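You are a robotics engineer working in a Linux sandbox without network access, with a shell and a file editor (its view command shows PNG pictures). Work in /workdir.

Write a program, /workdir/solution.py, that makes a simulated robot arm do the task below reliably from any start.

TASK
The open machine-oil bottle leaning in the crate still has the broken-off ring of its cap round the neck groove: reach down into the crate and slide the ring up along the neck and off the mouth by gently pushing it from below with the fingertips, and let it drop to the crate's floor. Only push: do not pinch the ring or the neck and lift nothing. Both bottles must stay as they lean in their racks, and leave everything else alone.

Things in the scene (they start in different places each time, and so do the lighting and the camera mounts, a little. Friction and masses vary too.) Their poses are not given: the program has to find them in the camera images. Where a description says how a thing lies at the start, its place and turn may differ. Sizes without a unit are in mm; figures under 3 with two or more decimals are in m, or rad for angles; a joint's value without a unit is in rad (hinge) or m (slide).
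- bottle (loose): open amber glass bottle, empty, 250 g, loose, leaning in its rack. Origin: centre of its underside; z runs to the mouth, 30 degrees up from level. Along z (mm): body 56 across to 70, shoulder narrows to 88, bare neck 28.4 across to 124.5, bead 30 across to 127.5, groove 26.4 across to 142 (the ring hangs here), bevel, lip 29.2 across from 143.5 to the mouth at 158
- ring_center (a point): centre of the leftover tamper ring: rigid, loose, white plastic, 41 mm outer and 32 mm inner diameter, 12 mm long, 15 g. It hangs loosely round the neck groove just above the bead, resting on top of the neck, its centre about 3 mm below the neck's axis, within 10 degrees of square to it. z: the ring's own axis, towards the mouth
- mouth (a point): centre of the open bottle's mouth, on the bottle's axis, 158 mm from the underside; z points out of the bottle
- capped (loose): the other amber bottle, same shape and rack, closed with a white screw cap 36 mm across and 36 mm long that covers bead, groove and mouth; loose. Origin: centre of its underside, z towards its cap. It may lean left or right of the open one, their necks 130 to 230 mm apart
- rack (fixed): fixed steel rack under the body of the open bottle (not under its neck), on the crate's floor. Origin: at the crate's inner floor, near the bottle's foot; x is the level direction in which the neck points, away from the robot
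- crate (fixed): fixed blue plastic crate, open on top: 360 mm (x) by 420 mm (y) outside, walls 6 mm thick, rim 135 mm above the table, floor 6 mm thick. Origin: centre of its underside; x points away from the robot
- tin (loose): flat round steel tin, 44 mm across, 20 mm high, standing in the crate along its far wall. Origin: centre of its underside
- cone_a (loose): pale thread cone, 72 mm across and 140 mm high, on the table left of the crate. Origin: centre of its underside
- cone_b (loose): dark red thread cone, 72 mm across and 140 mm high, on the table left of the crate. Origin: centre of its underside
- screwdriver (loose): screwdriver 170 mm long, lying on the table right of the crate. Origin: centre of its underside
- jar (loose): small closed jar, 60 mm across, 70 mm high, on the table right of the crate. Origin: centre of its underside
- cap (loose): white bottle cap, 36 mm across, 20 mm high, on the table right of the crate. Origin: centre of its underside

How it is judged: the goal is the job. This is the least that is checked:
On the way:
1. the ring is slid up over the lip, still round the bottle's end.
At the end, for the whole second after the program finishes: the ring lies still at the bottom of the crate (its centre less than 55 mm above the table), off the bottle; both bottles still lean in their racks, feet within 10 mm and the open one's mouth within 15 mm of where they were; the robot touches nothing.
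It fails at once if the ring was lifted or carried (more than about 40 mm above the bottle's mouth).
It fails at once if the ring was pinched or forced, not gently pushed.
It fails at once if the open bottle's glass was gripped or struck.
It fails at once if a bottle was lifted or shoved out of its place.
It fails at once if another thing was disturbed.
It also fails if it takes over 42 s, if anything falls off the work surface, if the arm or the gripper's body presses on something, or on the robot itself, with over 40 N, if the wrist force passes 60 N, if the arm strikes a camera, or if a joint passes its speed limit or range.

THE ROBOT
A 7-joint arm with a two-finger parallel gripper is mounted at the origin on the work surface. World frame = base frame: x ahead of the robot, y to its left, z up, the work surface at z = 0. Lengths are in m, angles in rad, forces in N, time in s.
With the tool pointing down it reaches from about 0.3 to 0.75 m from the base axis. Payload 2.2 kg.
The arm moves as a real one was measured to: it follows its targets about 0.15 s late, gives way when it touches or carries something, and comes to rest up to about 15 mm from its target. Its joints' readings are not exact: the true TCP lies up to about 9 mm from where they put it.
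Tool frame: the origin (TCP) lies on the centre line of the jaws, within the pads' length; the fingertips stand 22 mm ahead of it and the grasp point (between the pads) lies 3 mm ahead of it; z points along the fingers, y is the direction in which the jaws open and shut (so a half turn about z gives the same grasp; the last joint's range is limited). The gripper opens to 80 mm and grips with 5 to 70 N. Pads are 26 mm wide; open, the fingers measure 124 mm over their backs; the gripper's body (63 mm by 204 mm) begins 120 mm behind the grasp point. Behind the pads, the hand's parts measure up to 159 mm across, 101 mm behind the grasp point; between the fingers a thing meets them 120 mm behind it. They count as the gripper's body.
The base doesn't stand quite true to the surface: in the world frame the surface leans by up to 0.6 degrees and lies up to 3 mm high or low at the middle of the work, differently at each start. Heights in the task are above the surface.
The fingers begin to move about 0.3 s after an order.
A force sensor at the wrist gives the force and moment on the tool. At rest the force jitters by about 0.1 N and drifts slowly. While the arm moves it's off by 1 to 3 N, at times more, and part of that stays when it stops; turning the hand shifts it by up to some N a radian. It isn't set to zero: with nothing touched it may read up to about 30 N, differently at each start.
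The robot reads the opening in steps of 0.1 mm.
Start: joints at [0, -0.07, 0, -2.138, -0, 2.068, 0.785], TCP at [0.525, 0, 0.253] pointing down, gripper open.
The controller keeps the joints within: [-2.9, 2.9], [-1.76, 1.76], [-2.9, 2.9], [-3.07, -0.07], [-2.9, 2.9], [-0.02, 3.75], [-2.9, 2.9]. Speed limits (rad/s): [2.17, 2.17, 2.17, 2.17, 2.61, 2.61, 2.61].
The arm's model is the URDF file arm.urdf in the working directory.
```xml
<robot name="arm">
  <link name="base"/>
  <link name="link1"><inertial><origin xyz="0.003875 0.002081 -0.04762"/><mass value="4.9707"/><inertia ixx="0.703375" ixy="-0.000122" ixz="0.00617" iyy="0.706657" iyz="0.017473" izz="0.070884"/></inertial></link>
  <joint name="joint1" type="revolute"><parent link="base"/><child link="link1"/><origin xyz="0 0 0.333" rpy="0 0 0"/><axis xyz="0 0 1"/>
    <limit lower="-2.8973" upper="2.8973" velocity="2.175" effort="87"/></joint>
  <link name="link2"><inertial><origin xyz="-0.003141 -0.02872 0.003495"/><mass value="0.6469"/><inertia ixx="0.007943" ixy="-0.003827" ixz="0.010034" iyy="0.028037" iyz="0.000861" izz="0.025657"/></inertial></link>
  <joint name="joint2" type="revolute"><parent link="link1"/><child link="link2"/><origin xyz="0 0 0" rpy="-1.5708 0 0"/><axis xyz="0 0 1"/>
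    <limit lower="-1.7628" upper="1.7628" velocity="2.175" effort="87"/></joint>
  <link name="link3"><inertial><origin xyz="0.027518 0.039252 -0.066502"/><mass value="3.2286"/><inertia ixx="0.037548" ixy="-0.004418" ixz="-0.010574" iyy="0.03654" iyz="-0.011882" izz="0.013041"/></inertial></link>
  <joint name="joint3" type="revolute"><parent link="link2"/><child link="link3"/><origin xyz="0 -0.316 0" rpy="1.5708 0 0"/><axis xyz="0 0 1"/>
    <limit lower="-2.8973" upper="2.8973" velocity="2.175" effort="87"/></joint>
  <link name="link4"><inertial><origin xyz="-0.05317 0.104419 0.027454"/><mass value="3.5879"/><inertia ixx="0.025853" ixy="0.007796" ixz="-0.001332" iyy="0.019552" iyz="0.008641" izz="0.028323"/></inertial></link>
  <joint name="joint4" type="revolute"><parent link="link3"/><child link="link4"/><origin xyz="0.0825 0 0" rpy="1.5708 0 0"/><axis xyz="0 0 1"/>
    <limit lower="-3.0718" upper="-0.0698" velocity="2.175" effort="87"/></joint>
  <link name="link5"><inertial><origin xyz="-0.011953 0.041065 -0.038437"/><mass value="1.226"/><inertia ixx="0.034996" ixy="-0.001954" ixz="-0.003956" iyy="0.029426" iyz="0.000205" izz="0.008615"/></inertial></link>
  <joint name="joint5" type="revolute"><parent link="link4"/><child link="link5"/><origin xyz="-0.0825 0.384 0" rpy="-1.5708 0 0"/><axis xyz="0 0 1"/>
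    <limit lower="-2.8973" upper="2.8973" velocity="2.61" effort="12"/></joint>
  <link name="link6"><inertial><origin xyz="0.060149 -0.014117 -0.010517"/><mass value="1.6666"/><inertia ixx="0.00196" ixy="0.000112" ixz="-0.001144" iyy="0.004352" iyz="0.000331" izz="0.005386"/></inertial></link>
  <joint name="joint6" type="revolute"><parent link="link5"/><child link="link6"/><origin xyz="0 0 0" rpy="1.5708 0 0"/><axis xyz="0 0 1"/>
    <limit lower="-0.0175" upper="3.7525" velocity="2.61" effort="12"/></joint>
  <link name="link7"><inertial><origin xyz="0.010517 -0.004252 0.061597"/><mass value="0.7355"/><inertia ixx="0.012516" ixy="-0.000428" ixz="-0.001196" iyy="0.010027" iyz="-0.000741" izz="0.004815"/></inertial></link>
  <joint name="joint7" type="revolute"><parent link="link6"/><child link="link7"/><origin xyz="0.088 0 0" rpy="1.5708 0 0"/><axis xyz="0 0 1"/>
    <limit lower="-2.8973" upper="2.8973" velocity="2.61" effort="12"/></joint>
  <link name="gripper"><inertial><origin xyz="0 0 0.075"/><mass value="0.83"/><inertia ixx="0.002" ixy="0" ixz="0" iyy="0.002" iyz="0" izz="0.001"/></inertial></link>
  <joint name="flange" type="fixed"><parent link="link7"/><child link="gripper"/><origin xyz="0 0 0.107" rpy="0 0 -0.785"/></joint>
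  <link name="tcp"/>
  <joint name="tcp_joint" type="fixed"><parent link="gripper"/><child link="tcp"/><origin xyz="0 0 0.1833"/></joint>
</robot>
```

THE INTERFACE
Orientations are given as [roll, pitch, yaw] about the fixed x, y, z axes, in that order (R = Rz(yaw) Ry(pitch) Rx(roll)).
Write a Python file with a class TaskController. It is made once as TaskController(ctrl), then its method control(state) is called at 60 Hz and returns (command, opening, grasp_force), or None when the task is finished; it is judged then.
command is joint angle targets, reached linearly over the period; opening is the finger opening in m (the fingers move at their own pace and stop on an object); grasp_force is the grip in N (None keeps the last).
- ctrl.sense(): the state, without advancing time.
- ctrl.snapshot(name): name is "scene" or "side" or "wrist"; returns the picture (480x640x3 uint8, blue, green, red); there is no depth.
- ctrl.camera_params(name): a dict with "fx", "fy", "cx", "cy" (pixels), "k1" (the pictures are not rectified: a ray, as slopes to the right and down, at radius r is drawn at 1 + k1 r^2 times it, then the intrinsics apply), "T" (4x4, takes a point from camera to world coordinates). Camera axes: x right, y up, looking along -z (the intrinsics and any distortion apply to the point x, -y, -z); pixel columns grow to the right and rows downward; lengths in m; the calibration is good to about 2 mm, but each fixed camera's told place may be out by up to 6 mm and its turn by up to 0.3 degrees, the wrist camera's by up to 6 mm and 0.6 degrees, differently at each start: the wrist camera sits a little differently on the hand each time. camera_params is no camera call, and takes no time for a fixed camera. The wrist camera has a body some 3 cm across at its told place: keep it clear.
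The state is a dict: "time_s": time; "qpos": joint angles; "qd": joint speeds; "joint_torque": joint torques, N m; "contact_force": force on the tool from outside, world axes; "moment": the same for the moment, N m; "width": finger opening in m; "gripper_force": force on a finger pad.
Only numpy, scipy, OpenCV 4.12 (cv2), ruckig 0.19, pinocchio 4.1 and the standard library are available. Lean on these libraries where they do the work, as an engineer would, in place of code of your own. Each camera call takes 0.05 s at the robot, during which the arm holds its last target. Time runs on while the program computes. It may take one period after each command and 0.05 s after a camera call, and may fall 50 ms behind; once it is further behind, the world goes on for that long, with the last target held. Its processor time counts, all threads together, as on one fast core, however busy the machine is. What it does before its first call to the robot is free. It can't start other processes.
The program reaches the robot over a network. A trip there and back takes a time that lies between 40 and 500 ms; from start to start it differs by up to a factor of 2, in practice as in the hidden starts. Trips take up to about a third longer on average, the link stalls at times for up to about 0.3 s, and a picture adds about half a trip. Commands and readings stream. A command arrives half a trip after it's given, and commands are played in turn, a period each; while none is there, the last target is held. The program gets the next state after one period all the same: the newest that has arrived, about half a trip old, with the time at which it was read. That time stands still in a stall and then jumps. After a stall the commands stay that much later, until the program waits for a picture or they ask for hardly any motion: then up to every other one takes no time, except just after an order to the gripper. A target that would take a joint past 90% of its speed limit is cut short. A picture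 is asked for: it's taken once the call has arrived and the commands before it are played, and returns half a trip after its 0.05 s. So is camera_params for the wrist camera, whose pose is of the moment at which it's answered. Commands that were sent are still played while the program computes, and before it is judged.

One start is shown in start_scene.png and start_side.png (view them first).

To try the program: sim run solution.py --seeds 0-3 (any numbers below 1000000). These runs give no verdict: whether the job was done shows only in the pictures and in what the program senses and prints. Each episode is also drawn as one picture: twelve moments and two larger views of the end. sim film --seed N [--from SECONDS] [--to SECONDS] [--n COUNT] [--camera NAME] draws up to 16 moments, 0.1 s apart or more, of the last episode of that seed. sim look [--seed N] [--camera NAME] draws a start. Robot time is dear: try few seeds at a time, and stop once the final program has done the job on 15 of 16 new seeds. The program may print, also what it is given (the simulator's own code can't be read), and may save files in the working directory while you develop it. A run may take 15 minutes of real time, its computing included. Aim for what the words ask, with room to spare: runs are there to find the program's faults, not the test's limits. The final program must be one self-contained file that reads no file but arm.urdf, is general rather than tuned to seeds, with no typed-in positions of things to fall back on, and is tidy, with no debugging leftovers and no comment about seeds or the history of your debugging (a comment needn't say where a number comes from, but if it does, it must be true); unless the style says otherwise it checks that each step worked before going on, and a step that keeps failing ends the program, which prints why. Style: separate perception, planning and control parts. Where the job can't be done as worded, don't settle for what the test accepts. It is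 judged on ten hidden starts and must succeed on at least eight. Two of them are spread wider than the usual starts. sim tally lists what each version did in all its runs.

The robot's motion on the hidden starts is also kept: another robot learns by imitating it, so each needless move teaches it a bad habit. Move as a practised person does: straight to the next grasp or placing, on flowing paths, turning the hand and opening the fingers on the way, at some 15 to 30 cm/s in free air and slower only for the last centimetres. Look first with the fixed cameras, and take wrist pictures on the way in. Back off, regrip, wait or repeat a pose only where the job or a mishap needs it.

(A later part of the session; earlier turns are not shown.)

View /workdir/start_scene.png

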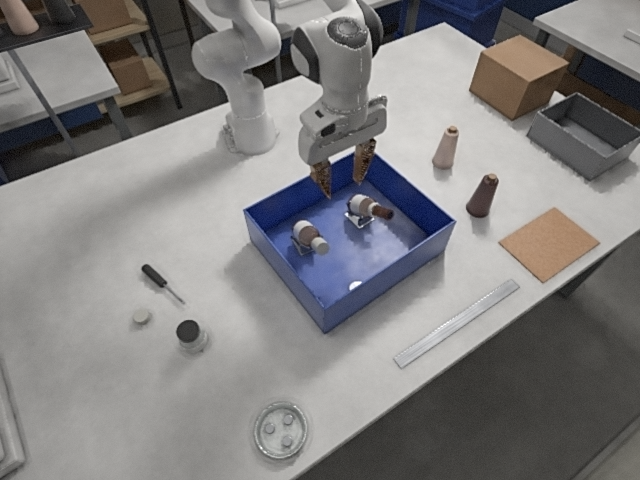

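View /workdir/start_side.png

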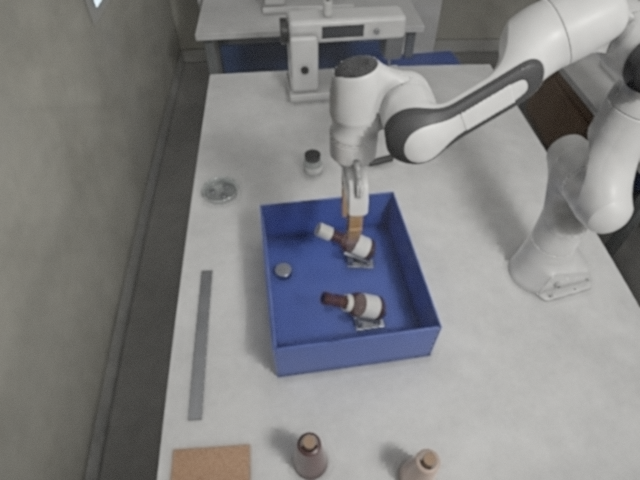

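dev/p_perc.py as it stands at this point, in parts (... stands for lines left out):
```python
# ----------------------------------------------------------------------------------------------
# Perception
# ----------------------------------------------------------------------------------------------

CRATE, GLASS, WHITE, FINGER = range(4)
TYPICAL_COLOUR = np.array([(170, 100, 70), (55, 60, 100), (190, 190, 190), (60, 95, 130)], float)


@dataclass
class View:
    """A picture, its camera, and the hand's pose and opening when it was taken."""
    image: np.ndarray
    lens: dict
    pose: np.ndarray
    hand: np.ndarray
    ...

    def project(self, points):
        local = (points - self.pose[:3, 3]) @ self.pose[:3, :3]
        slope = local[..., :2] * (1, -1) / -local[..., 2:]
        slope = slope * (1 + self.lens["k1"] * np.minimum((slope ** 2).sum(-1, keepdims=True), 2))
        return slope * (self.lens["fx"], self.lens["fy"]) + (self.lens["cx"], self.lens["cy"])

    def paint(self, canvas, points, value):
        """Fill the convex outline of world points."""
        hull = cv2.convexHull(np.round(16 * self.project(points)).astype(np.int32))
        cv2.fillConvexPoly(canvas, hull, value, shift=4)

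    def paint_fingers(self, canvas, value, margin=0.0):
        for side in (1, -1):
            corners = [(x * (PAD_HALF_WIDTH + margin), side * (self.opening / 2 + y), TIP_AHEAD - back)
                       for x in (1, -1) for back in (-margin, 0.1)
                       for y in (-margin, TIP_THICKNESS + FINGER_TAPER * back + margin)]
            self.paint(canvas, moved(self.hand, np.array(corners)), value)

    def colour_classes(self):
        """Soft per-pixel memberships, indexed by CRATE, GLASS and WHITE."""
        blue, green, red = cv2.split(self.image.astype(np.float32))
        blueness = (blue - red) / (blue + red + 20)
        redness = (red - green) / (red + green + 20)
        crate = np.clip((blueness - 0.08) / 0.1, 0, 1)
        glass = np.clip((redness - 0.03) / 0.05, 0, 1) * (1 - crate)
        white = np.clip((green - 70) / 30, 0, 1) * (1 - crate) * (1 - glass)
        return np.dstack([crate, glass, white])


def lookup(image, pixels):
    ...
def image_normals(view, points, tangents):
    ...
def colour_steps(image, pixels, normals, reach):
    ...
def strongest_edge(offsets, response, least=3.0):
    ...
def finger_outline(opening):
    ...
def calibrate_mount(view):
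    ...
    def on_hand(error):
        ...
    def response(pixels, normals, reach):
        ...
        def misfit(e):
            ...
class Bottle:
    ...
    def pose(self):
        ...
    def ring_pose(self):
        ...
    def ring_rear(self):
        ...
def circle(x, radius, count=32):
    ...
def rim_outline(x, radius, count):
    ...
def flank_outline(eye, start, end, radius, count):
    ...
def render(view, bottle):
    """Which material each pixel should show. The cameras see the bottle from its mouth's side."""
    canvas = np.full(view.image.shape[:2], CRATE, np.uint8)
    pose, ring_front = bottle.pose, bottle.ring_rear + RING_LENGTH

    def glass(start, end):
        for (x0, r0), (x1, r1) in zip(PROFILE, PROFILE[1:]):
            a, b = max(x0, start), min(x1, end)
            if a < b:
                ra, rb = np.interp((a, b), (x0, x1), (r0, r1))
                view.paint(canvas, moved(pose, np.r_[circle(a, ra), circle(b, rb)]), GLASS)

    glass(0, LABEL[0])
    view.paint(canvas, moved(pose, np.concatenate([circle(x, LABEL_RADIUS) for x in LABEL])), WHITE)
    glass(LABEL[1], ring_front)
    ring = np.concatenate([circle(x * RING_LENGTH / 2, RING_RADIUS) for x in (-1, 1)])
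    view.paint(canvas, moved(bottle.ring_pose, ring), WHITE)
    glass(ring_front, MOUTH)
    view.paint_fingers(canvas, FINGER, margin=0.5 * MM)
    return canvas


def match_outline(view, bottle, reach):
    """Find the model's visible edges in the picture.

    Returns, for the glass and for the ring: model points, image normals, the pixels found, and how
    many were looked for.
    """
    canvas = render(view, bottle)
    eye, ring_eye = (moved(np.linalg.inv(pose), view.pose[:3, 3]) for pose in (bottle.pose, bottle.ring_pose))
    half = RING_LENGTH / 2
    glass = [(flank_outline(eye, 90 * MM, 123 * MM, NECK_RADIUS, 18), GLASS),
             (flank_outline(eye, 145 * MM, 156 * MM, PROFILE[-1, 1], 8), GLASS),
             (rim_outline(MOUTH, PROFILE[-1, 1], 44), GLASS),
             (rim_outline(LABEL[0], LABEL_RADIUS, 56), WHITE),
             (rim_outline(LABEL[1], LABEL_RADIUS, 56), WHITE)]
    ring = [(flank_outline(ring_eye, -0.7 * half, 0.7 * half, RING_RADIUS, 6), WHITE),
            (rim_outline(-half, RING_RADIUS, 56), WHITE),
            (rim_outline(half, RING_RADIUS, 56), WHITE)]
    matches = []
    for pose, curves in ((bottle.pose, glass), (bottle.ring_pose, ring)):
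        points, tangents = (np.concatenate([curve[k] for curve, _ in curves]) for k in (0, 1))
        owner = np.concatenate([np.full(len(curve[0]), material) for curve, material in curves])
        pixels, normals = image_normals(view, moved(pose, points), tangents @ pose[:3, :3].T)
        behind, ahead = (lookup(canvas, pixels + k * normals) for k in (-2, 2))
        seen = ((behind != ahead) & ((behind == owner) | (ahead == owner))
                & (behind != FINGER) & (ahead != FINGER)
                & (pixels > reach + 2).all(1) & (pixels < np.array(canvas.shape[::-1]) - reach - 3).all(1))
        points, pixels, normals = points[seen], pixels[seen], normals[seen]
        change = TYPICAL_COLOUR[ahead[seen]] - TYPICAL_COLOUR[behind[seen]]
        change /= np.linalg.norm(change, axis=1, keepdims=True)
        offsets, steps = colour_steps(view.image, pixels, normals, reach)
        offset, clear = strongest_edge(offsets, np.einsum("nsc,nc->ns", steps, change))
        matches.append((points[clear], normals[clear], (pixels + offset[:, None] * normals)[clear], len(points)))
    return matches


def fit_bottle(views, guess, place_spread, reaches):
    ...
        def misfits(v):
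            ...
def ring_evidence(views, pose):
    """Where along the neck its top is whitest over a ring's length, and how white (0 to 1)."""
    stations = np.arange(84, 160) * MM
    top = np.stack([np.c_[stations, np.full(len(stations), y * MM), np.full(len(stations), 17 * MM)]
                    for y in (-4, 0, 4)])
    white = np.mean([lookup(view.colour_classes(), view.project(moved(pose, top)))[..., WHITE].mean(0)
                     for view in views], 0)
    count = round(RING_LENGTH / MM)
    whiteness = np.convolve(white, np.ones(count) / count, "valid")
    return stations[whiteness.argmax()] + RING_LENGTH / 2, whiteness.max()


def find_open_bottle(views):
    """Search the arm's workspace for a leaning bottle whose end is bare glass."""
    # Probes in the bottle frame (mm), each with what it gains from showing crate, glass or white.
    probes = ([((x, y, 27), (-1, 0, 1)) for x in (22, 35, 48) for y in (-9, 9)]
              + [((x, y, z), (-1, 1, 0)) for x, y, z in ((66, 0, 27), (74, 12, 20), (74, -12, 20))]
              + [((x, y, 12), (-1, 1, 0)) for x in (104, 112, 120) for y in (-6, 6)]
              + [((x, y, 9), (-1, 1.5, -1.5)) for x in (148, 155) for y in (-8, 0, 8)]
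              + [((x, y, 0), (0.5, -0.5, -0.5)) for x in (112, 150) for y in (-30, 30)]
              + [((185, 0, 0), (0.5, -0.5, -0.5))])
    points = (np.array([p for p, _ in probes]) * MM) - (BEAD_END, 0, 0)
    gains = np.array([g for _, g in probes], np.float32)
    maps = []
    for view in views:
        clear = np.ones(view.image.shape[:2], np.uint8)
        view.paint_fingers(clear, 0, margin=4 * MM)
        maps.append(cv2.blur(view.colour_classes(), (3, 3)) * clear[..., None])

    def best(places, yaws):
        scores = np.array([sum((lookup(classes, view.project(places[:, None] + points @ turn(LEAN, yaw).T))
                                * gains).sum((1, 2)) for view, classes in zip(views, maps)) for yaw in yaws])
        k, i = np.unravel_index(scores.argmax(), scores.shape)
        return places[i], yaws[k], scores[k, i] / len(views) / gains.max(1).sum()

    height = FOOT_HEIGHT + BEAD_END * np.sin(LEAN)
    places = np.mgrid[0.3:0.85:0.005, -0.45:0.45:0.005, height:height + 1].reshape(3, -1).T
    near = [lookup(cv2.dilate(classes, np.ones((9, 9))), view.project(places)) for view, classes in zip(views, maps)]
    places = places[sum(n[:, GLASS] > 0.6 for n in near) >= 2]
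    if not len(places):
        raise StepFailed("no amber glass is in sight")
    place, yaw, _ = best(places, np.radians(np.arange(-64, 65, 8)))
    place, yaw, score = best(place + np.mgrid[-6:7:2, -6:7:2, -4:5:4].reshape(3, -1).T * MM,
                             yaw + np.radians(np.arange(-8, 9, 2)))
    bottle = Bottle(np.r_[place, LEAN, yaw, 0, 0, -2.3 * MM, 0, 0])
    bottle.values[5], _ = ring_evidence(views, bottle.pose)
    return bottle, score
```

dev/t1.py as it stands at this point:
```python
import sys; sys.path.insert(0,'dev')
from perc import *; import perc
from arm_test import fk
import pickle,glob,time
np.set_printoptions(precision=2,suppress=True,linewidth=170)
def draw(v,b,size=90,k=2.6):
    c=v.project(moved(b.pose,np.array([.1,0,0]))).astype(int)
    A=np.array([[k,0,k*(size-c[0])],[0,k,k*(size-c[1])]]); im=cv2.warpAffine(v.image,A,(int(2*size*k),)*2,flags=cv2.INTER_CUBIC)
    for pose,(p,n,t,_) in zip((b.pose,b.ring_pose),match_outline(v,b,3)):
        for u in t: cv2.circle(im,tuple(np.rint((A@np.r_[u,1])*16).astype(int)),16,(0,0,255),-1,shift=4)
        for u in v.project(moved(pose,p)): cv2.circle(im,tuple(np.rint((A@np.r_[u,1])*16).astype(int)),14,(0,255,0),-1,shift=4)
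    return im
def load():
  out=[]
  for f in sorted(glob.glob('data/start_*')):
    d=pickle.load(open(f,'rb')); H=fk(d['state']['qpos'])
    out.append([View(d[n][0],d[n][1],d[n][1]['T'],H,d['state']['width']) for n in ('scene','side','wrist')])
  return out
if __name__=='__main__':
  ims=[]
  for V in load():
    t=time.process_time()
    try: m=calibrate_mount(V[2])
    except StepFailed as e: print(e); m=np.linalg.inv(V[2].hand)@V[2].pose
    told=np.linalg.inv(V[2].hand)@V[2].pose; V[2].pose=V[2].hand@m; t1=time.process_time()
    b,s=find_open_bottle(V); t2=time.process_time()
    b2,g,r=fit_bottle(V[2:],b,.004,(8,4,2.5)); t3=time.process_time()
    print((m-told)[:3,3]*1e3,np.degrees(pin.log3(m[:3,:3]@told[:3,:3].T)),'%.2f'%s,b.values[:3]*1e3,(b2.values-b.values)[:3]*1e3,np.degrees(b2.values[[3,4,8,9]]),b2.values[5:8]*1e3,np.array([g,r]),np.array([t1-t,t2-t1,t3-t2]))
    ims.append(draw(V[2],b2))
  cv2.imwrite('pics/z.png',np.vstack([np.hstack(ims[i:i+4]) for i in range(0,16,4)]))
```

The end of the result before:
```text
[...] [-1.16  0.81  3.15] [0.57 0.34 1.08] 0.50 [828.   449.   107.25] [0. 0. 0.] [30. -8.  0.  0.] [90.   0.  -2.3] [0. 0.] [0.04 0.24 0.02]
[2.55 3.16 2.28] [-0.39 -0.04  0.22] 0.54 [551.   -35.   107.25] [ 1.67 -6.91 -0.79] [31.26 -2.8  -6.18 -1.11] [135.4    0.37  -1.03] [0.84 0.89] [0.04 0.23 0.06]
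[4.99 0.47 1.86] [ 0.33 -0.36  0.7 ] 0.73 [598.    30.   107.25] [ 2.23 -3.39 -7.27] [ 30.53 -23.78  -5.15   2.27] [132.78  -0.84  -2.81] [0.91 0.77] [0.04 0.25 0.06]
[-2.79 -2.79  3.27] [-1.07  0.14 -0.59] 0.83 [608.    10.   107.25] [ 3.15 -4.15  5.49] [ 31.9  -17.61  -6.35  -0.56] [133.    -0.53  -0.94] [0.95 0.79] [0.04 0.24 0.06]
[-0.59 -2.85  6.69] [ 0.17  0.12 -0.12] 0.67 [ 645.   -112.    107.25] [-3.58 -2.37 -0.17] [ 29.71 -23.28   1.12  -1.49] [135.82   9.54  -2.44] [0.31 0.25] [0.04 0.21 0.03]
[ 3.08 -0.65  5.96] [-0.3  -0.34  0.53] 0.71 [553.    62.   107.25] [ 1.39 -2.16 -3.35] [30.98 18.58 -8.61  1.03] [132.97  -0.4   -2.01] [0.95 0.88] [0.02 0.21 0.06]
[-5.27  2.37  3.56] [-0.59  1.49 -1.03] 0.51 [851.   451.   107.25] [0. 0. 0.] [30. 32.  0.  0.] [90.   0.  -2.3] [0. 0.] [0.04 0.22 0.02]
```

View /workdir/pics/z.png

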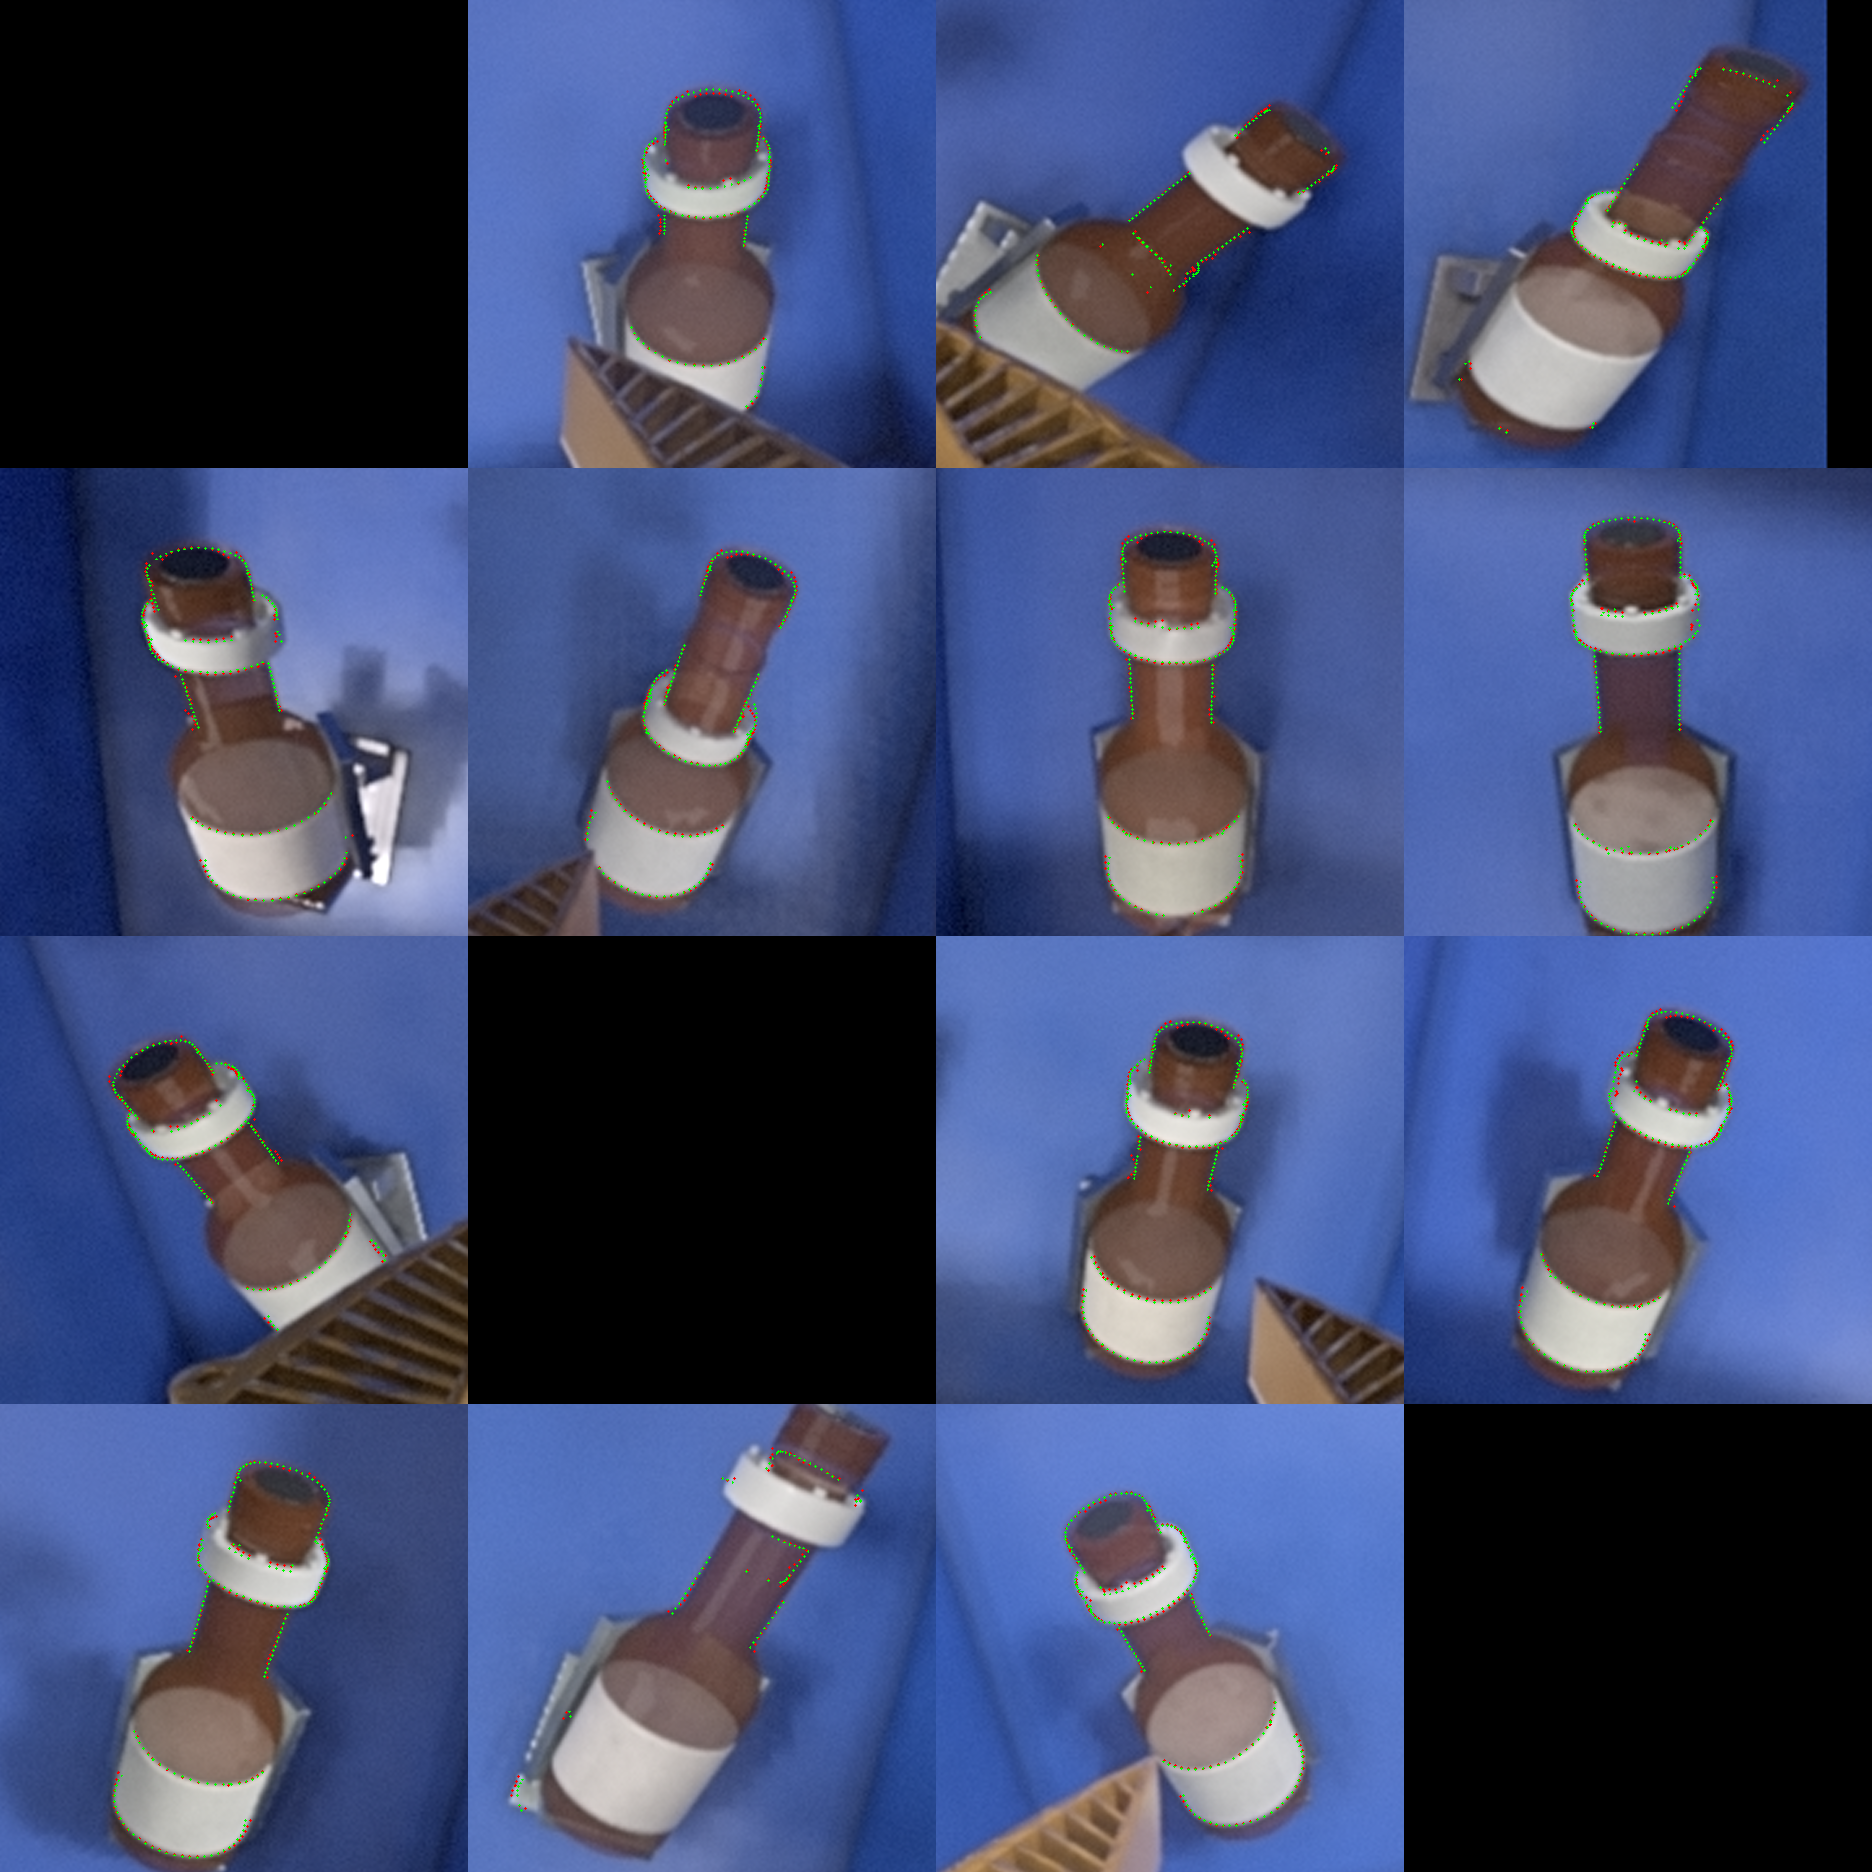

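```bash
cd /workdir; python3 - <<'E'
s=open('dev/p_perc.py').read()
s=s.replace('''    def colour_classes(self):
        """Soft per-pixel memberships, indexed by CRATE, GLASS and WHITE."""
''','''    @cached_property
    def materials(self):
        """Soft per-pixel memberships of CRATE, GLASS and WHITE; zero outside the crate and on the fingers."""
''')
s=s.replace('''        return np.dstack([crate, glass, white])
''','''        usable = np.zeros(crate.shape, np.uint8)
        blobs, _ = cv2.findContours((blueness > 0.15).astype(np.uint8), cv2.RETR_EXTERNAL, cv2.CHAIN_APPROX_SIMPLE)
        if blobs:
            cv2.fillConvexPoly(usable, cv2.convexHull(max(blobs, key=cv2.contourArea)), 1)
        self.paint_fingers(usable, 0, margin=2 * MM)
        return np.dstack([crate, glass, white]) * usable[..., None]
''')
s=s.replace('view.colour_classes(), view.project(moved(pose, top))','view.materials, view.project(moved(pose, top))')
s=s.replace('''    maps = []
    for view in views:
        clear = np.ones(view.image.shape[:2], np.uint8)
        view.paint_fingers(clear, 0, margin=4 * MM)
        maps.append(cv2.blur(view.colour_classes(), (3, 3)) * clear[..., None])
''','''    maps = [cv2.blur(view.materials, (3, 3)) for view in views]
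''')
s=s.replace('''    view.paint_fingers(canvas, FINGER, margin=0.5 * MM)
    return canvas
''','''    return canvas


def align(view, bottle, reach):
    """Slide the bottle's rendering over the picture. Returns the best shift in pixels and its score (to 1)."""
    canvas = render(view, bottle)
    surround = cv2.dilate((canvas != CRATE).astype(np.uint8), np.ones((7, 7)))
    x, y, w, h = cv2.boundingRect(surround)
    if not w:
        return np.zeros(2), 0.0
    template = AGREEMENT[canvas[y:y + h, x:x + w]] * surround[y:y + h, x:x + w, None]
    padded = cv2.copyMakeBorder(view.materials, *[reach] * 4, cv2.BORDER_CONSTANT)
    scores = cv2.matchTemplate(padded[y:y + h + 2 * reach, x:x + w + 2 * reach], template, cv2.TM_CCORR)
    _, score, _, place = cv2.minMaxLoc(scores)
    return np.subtract(place, reach), score / template.max(-1).sum()


def register(views, guess, reach):
    """Move a rough guess to where its rendering suits the pictures best, trying turns and ring places."""
    def tried(bottle):
        results = [align(view, bottle, round(reach * view.scale(bottle.values[:3]))) for view in views]
        return sum(score for _, score in results), bottle, [shift for shift, _ in results]

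    def best(index, options, bottle):
        variants = [Bottle(np.r_[bottle.values[:index], option, bottle.values[index + 1:]]) for option in options]
        return max(map(tried, variants), key=lambda result: result[0])

    _, bottle, _ = best(4, guess.values[4] + np.radians([-8, -4, 0, 4, 8]), guess)
    score, bottle, shifts = best(5, np.linspace(NECK_START, BEAD_END, 5) + RING_LENGTH / 2, bottle)
    place = bottle.values[:3]
    targets = [view.project(place) + shift for view, shift in zip(views, shifts)]
    place = least_squares(lambda p: np.r_[np.ravel([v.project(p) - t for v, t in zip(views, targets)]),
                                          (p - place) / reach], place, x_scale=MM).x
    return Bottle(np.r_[place, bottle.values[3:]]), score / len(views)
''')
s=s.replace('''    canvas = render(view, bottle)
    eye,''','''    canvas = render(view, bottle)
    view.paint_fingers(canvas, FINGER, margin=0.5 * MM)
    eye,''')
s=s.replace('''    def paint(self, canvas''','''    def scale(self, point):
        """Pixels per metre at a world point."""
        return self.lens["fx"] / np.linalg.norm(point - self.pose[:3, 3])

    def paint(self, canvas''')
s=s.replace('''(60, 95, 130)], float)
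''','''(60, 95, 130)], float)
# Rows: the material expected at a pixel. Columns: what it counts to see crate, glass or white there.
AGREEMENT = np.array([(0.5, -1, -0.5), (-1, 1, -0.5), (-1, -1, 1)], np.float32)
''')
i=s.index('    place, yaw, score = best(place + np.mgrid')
s=s[:i]+'''    return register(views, Bottle(np.r_[place, LEAN, yaw, BEAD_END + RING_LENGTH / 2, 0, -2.3 * MM, 0, 0]), 20 * MM)


'''
open('dev/p_perc.py','w').write(s)
s=open('dev/p_head.py').read()
s=s.replace('replace\n','replace\nfrom functools import cached_property\n',1)
open('dev/p_head.py','w').write(s)
s=open('dev/t1.py').read()
s=s.replace("b2,g,r=fit_bottle(V[2:],b,.004,(8,4,2.5))","b1,s1=register(V[2:],b,.015); b2,g,r=fit_bottle(V[2:],b1,.004,(6,3,2.5))").replace("'%.2f'%s,","'%.2f %.2f'%(s,s1),")
open('dev/t1.py','w').write(s)
E
cat dev/p_head.py dev/p_perc.py > dev/perc.py; OMP_NUM_THREADS=1 python3 dev/t1.py
```

View /workdir/pics/z.png

```text
[-1.65 -1.65  4.27] [-0.02  1.31 -0.1 ] 0.42 0.56 [ 524.52 -223.48  119.45] [ -1.65 -12.28 -15.35] [ 31.54 -10.86  -7.16  -1.26] [132.82  -0.11  -1.55] [0.9  0.87] [0.05 0.37 0.17]
[0.6  5.63 2.38] [0.17 0.43 0.72] 0.47 0.52 [ 549.   -114.36  113.76] [ 0.3  -1.51 -1.63] [32.31 15.48 -0.68 -0.05] [134.07  -0.34  -3.34] [0.79 0.82] [0.03 0.35 0.13]
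[ 2.82 -3.24  4.47] [-0.41  0.23 -0.92] 0.55 0.62 [ 532.47 -208.4   121.65] [ -2.88 -11.01 -12.89] [ 32.53 -21.69  -5.46   0.59] [133.29  -0.14  -2.21] [0.96 0.88] [0.03 0.36 0.16]
[-1.42 -2.33  7.93] [-0.65  0.16 -0.32] 0.46 0.64 [ 606.54 -229.29  116.83] [-0.41 -4.35 -8.55] [32.54 -2.07 -7.   -0.44] [92.39  0.45 -0.97] [0.94 0.92] [0.03 0.4  0.19]
[-5.11 -3.33 -1.15] [-0.13  0.05 -1.11] 0.60 0.69 [581.48 226.65 107.85] [-2.27  5.27 -8.85] [ 30.37 -15.39  -6.27   1.15] [132.53   2.24  -2.7 ] [0.81 0.72] [0.03 0.4  0.15]
[0.39 0.97 1.64] [-0.04 -0.77  0.6 ] 0.66 0.68 [568.87  10.32 116.62] [-0.97 -1.39 -9.93] [ 30.98 -20.38   0.95  -0.31] [94.74  0.05 -0.43] [0.94 0.89] [0.04 0.41 0.15]
[-0.06 -2.01  8.71] [-0.37 -0.1   0.42] 0.71 0.77 [593.15  59.53 110.31] [-0.53  0.28 -4.85] [30.71 -7.03 -5.29 -0.12] [134.29  -0.42  -2.19] [0.9  0.93] [0.03 0.38 0.14]
[-1.05  1.21  3.86] [-0.    0.42 -0.01] 0.48 0.59 [628.72  29.63 115.3 ] [ 0.24 -1.41 -5.88] [31.13 -0.34 -4.25 -0.39] [132.58   0.43  -3.45] [0.93 0.79] [0.03 0.35 0.16]
[-0.2   0.93  6.79] [ 0.05  0.14 -0.84] 0.35 0.35 [523.83 175.05 138.46] [-18.2   25.96 -41.43] [31.08  8.77 -6.52  2.35] [133.18   0.35  -2.31] [0.84 0.92] [0.03 0.32 0.14]
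[-1.16  0.81  3.15] [0.57 0.34 1.08] 0.56 0.56 [537.07 128.24 101.49] [ 1.   -1.33 -5.18] [30.17 21.04 -3.55 -0.33] [132.87   1.73  -2.69] [0.86 0.73] [0.03 0.35 0.15]
[2.55 3.16 2.28] [-0.39 -0.04  0.22] 0.52 0.73 [554.75 -38.95 113.07] [-2.27 -3.15 -7.55] [31.02 -2.76 -1.52  0.16] [136.02   0.36  -1.13] [0.87 0.88] [0.03 0.33 0.14]
[4.99 0.47 1.86] [ 0.33 -0.36  0.7 ] 0.43 0.51 [604.24  21.94 135.07] [ -3.83   4.6  -34.84] [ 30.43 -23.75  -4.52   4.5 ] [127.21  -1.32 -10.68] [0.91 0.84] [0.03 0.34 0.17]
[-2.79 -2.79  3.27] [-1.07  0.14 -0.59] 0.61 0.77 [610.92   4.66 110.23] [0.2  1.2  2.82] [ 32.06 -17.62  -7.4   -0.52] [132.78  -0.52  -1.1 ] [0.95 0.77] [0.03 0.35 0.16]
[-0.59 -2.85  6.69] [ 0.17  0.12 -0.12] 0.61 0.68 [ 652.53 -116.    119.93] [ 3.09 -4.04 -8.39] [ 32.48 -17.99  -2.92  -0.52] [133.7    0.14  -2.34] [0.93 0.88] [0.03 0.4  0.21]
[ 3.08 -0.65  5.96] [-0.3  -0.34  0.53] 0.45 0.53 [556.39  61.6  110.25] [-2.02 -1.72 -6.55] [30.96 18.63 -3.67 -0.04] [132.77  -0.19  -2.81] [0.95 0.86] [0.03 0.33 0.15]
[-5.27  2.37  3.56] [-0.59  1.49 -1.03] 0.27 0.25 [561.3   58.09 106.23] [-4.75  2.28 -1.28] [ 32.37 -17.15  -0.58   2.39] [133.08  -0.34  -2.82] [0.97 0.89] [0.03 0.28 0.14]
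```

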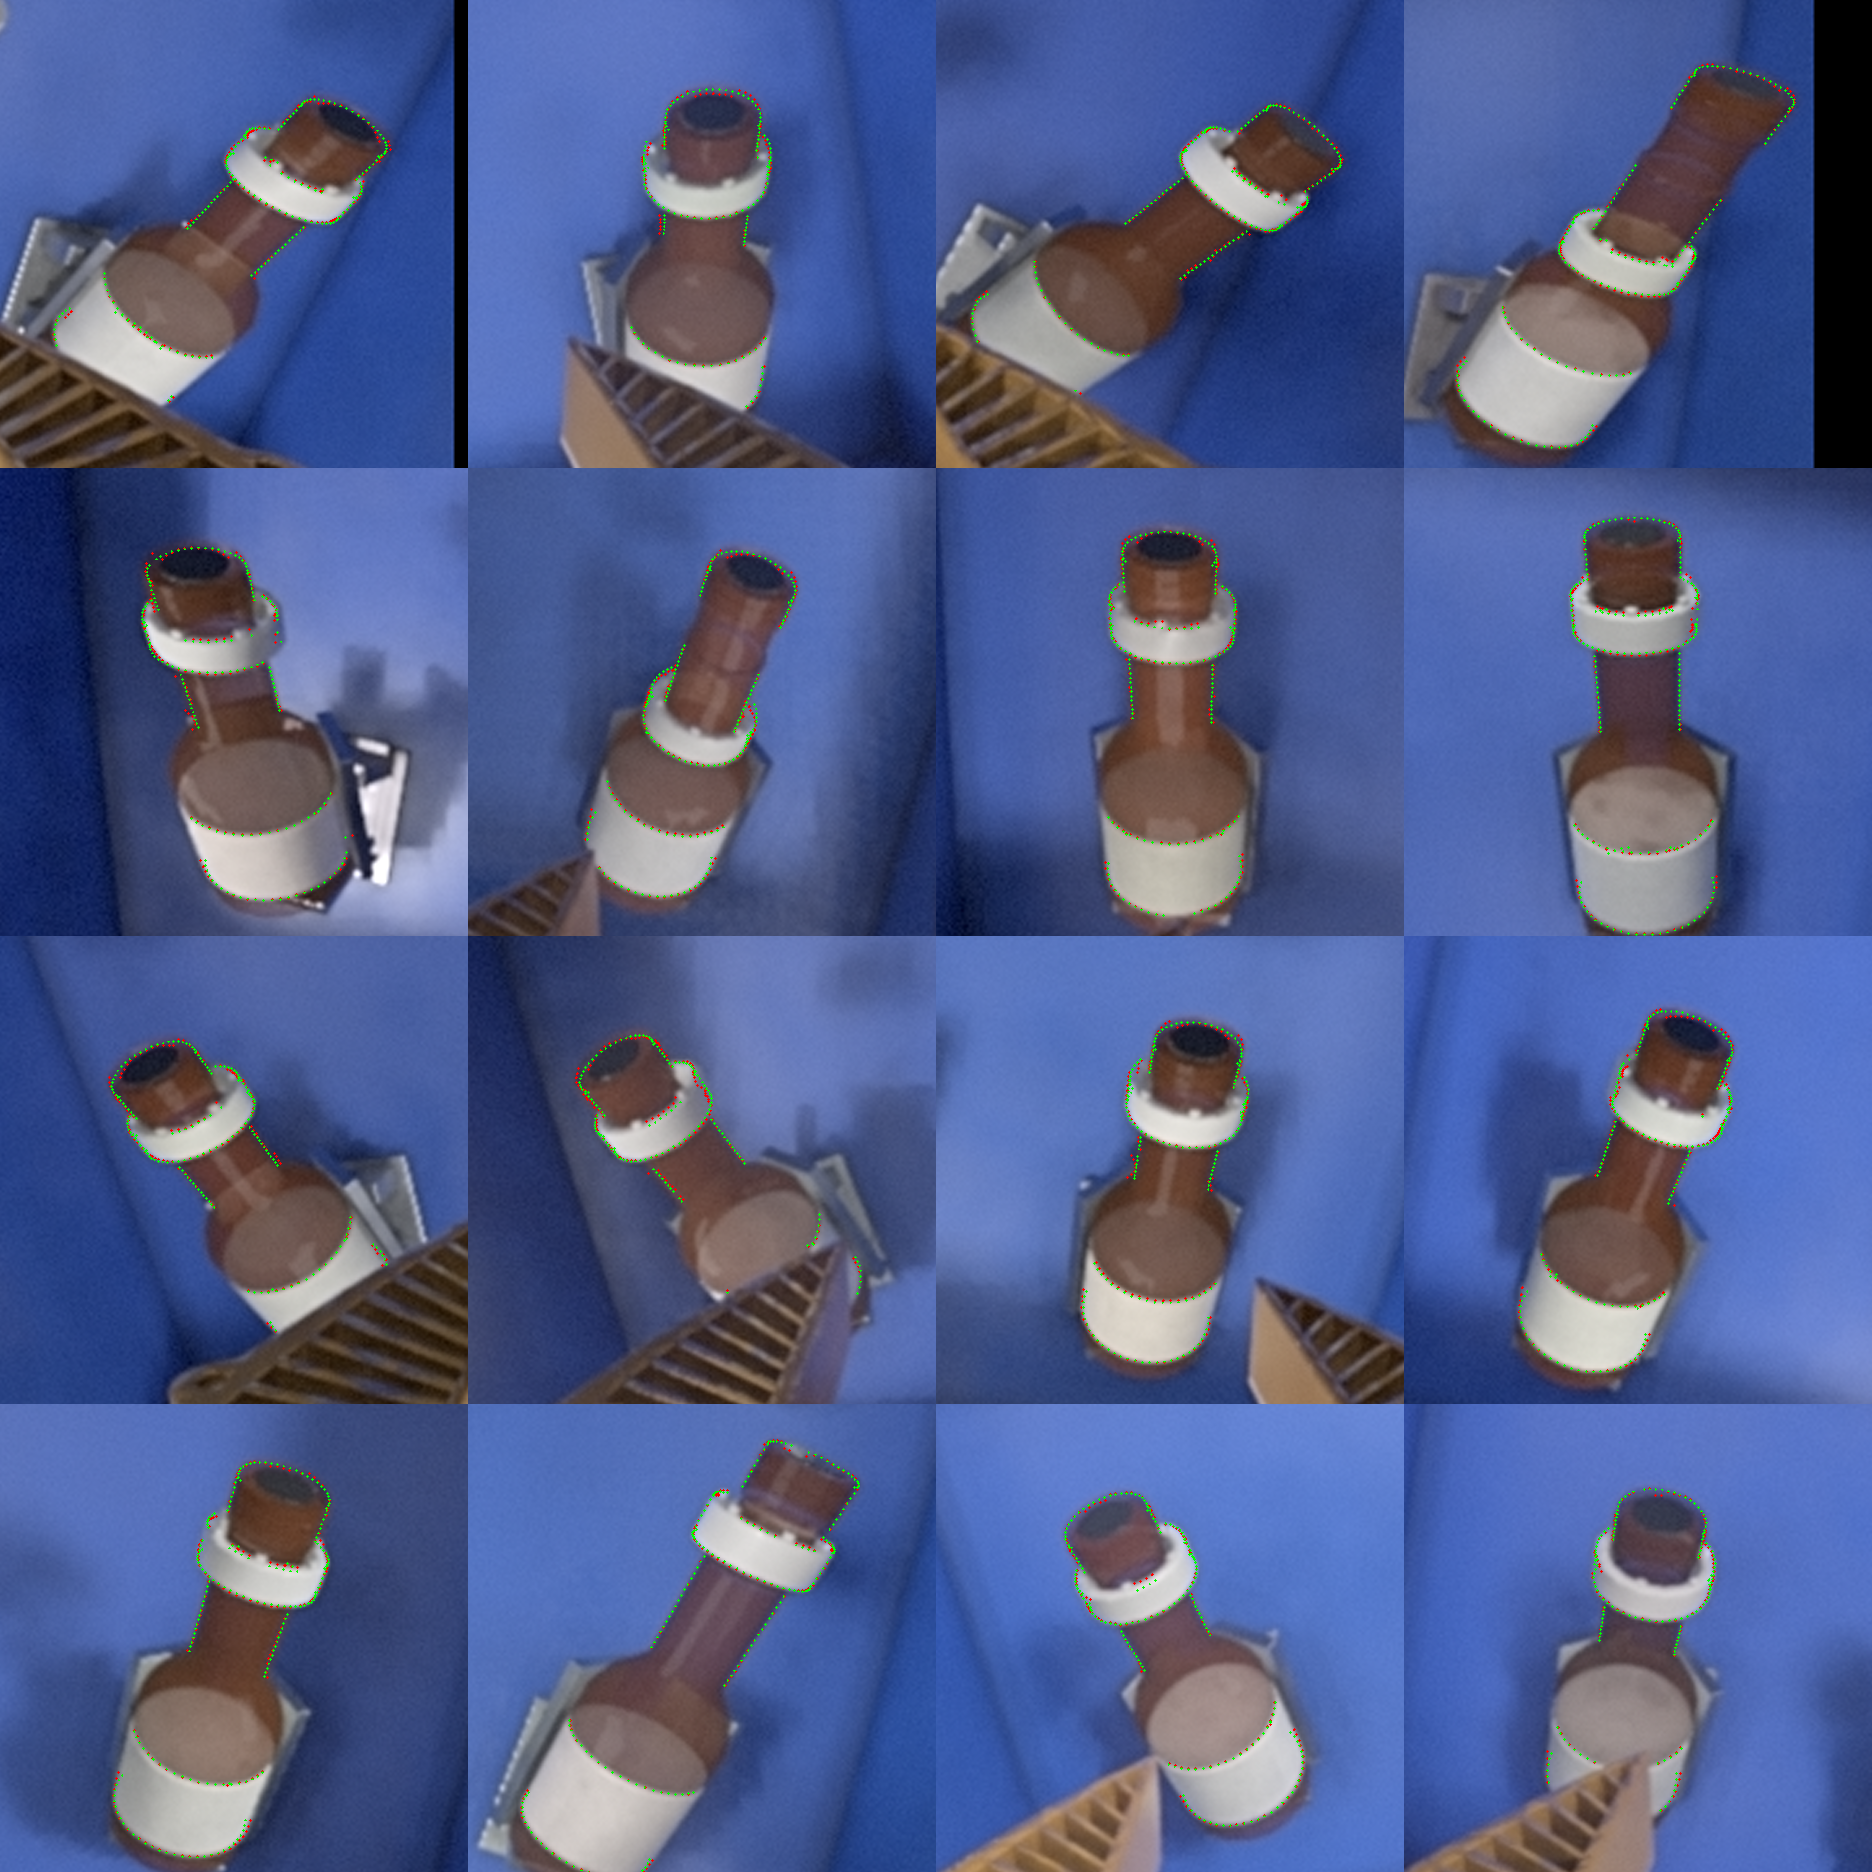

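```bash
cd /workdir; cat > dev/t2.py <<'E'
from t1 import *
A=load(); rows=[]
for i in (15,8,11,0,7,1):
    V=A[i]; b,s=find_open_bottle(V); r=[]
    for v,sz in zip(V,(40,40,90)):
        c=v.project(moved(b.pose,np.array([.08,0,0]))).astype(int); k=150/sz
        M=np.array([[k,0,k*(sz-c[0])],[0,k,k*(sz-c[1])]])
        m=v.materials; col=(m@np.array([[255,0,0],[0,0,255],[255,255,255]])).astype(np.uint8)
        r+=[cv2.warpAffine(x,M,(300,300)) for x in (v.image,col)]
    rows.append(np.hstack(r))
cv2.imwrite('pics/z.png',np.vstack(rows))
E
python3 dev/t2.py
```

View /workdir/pics/z.png

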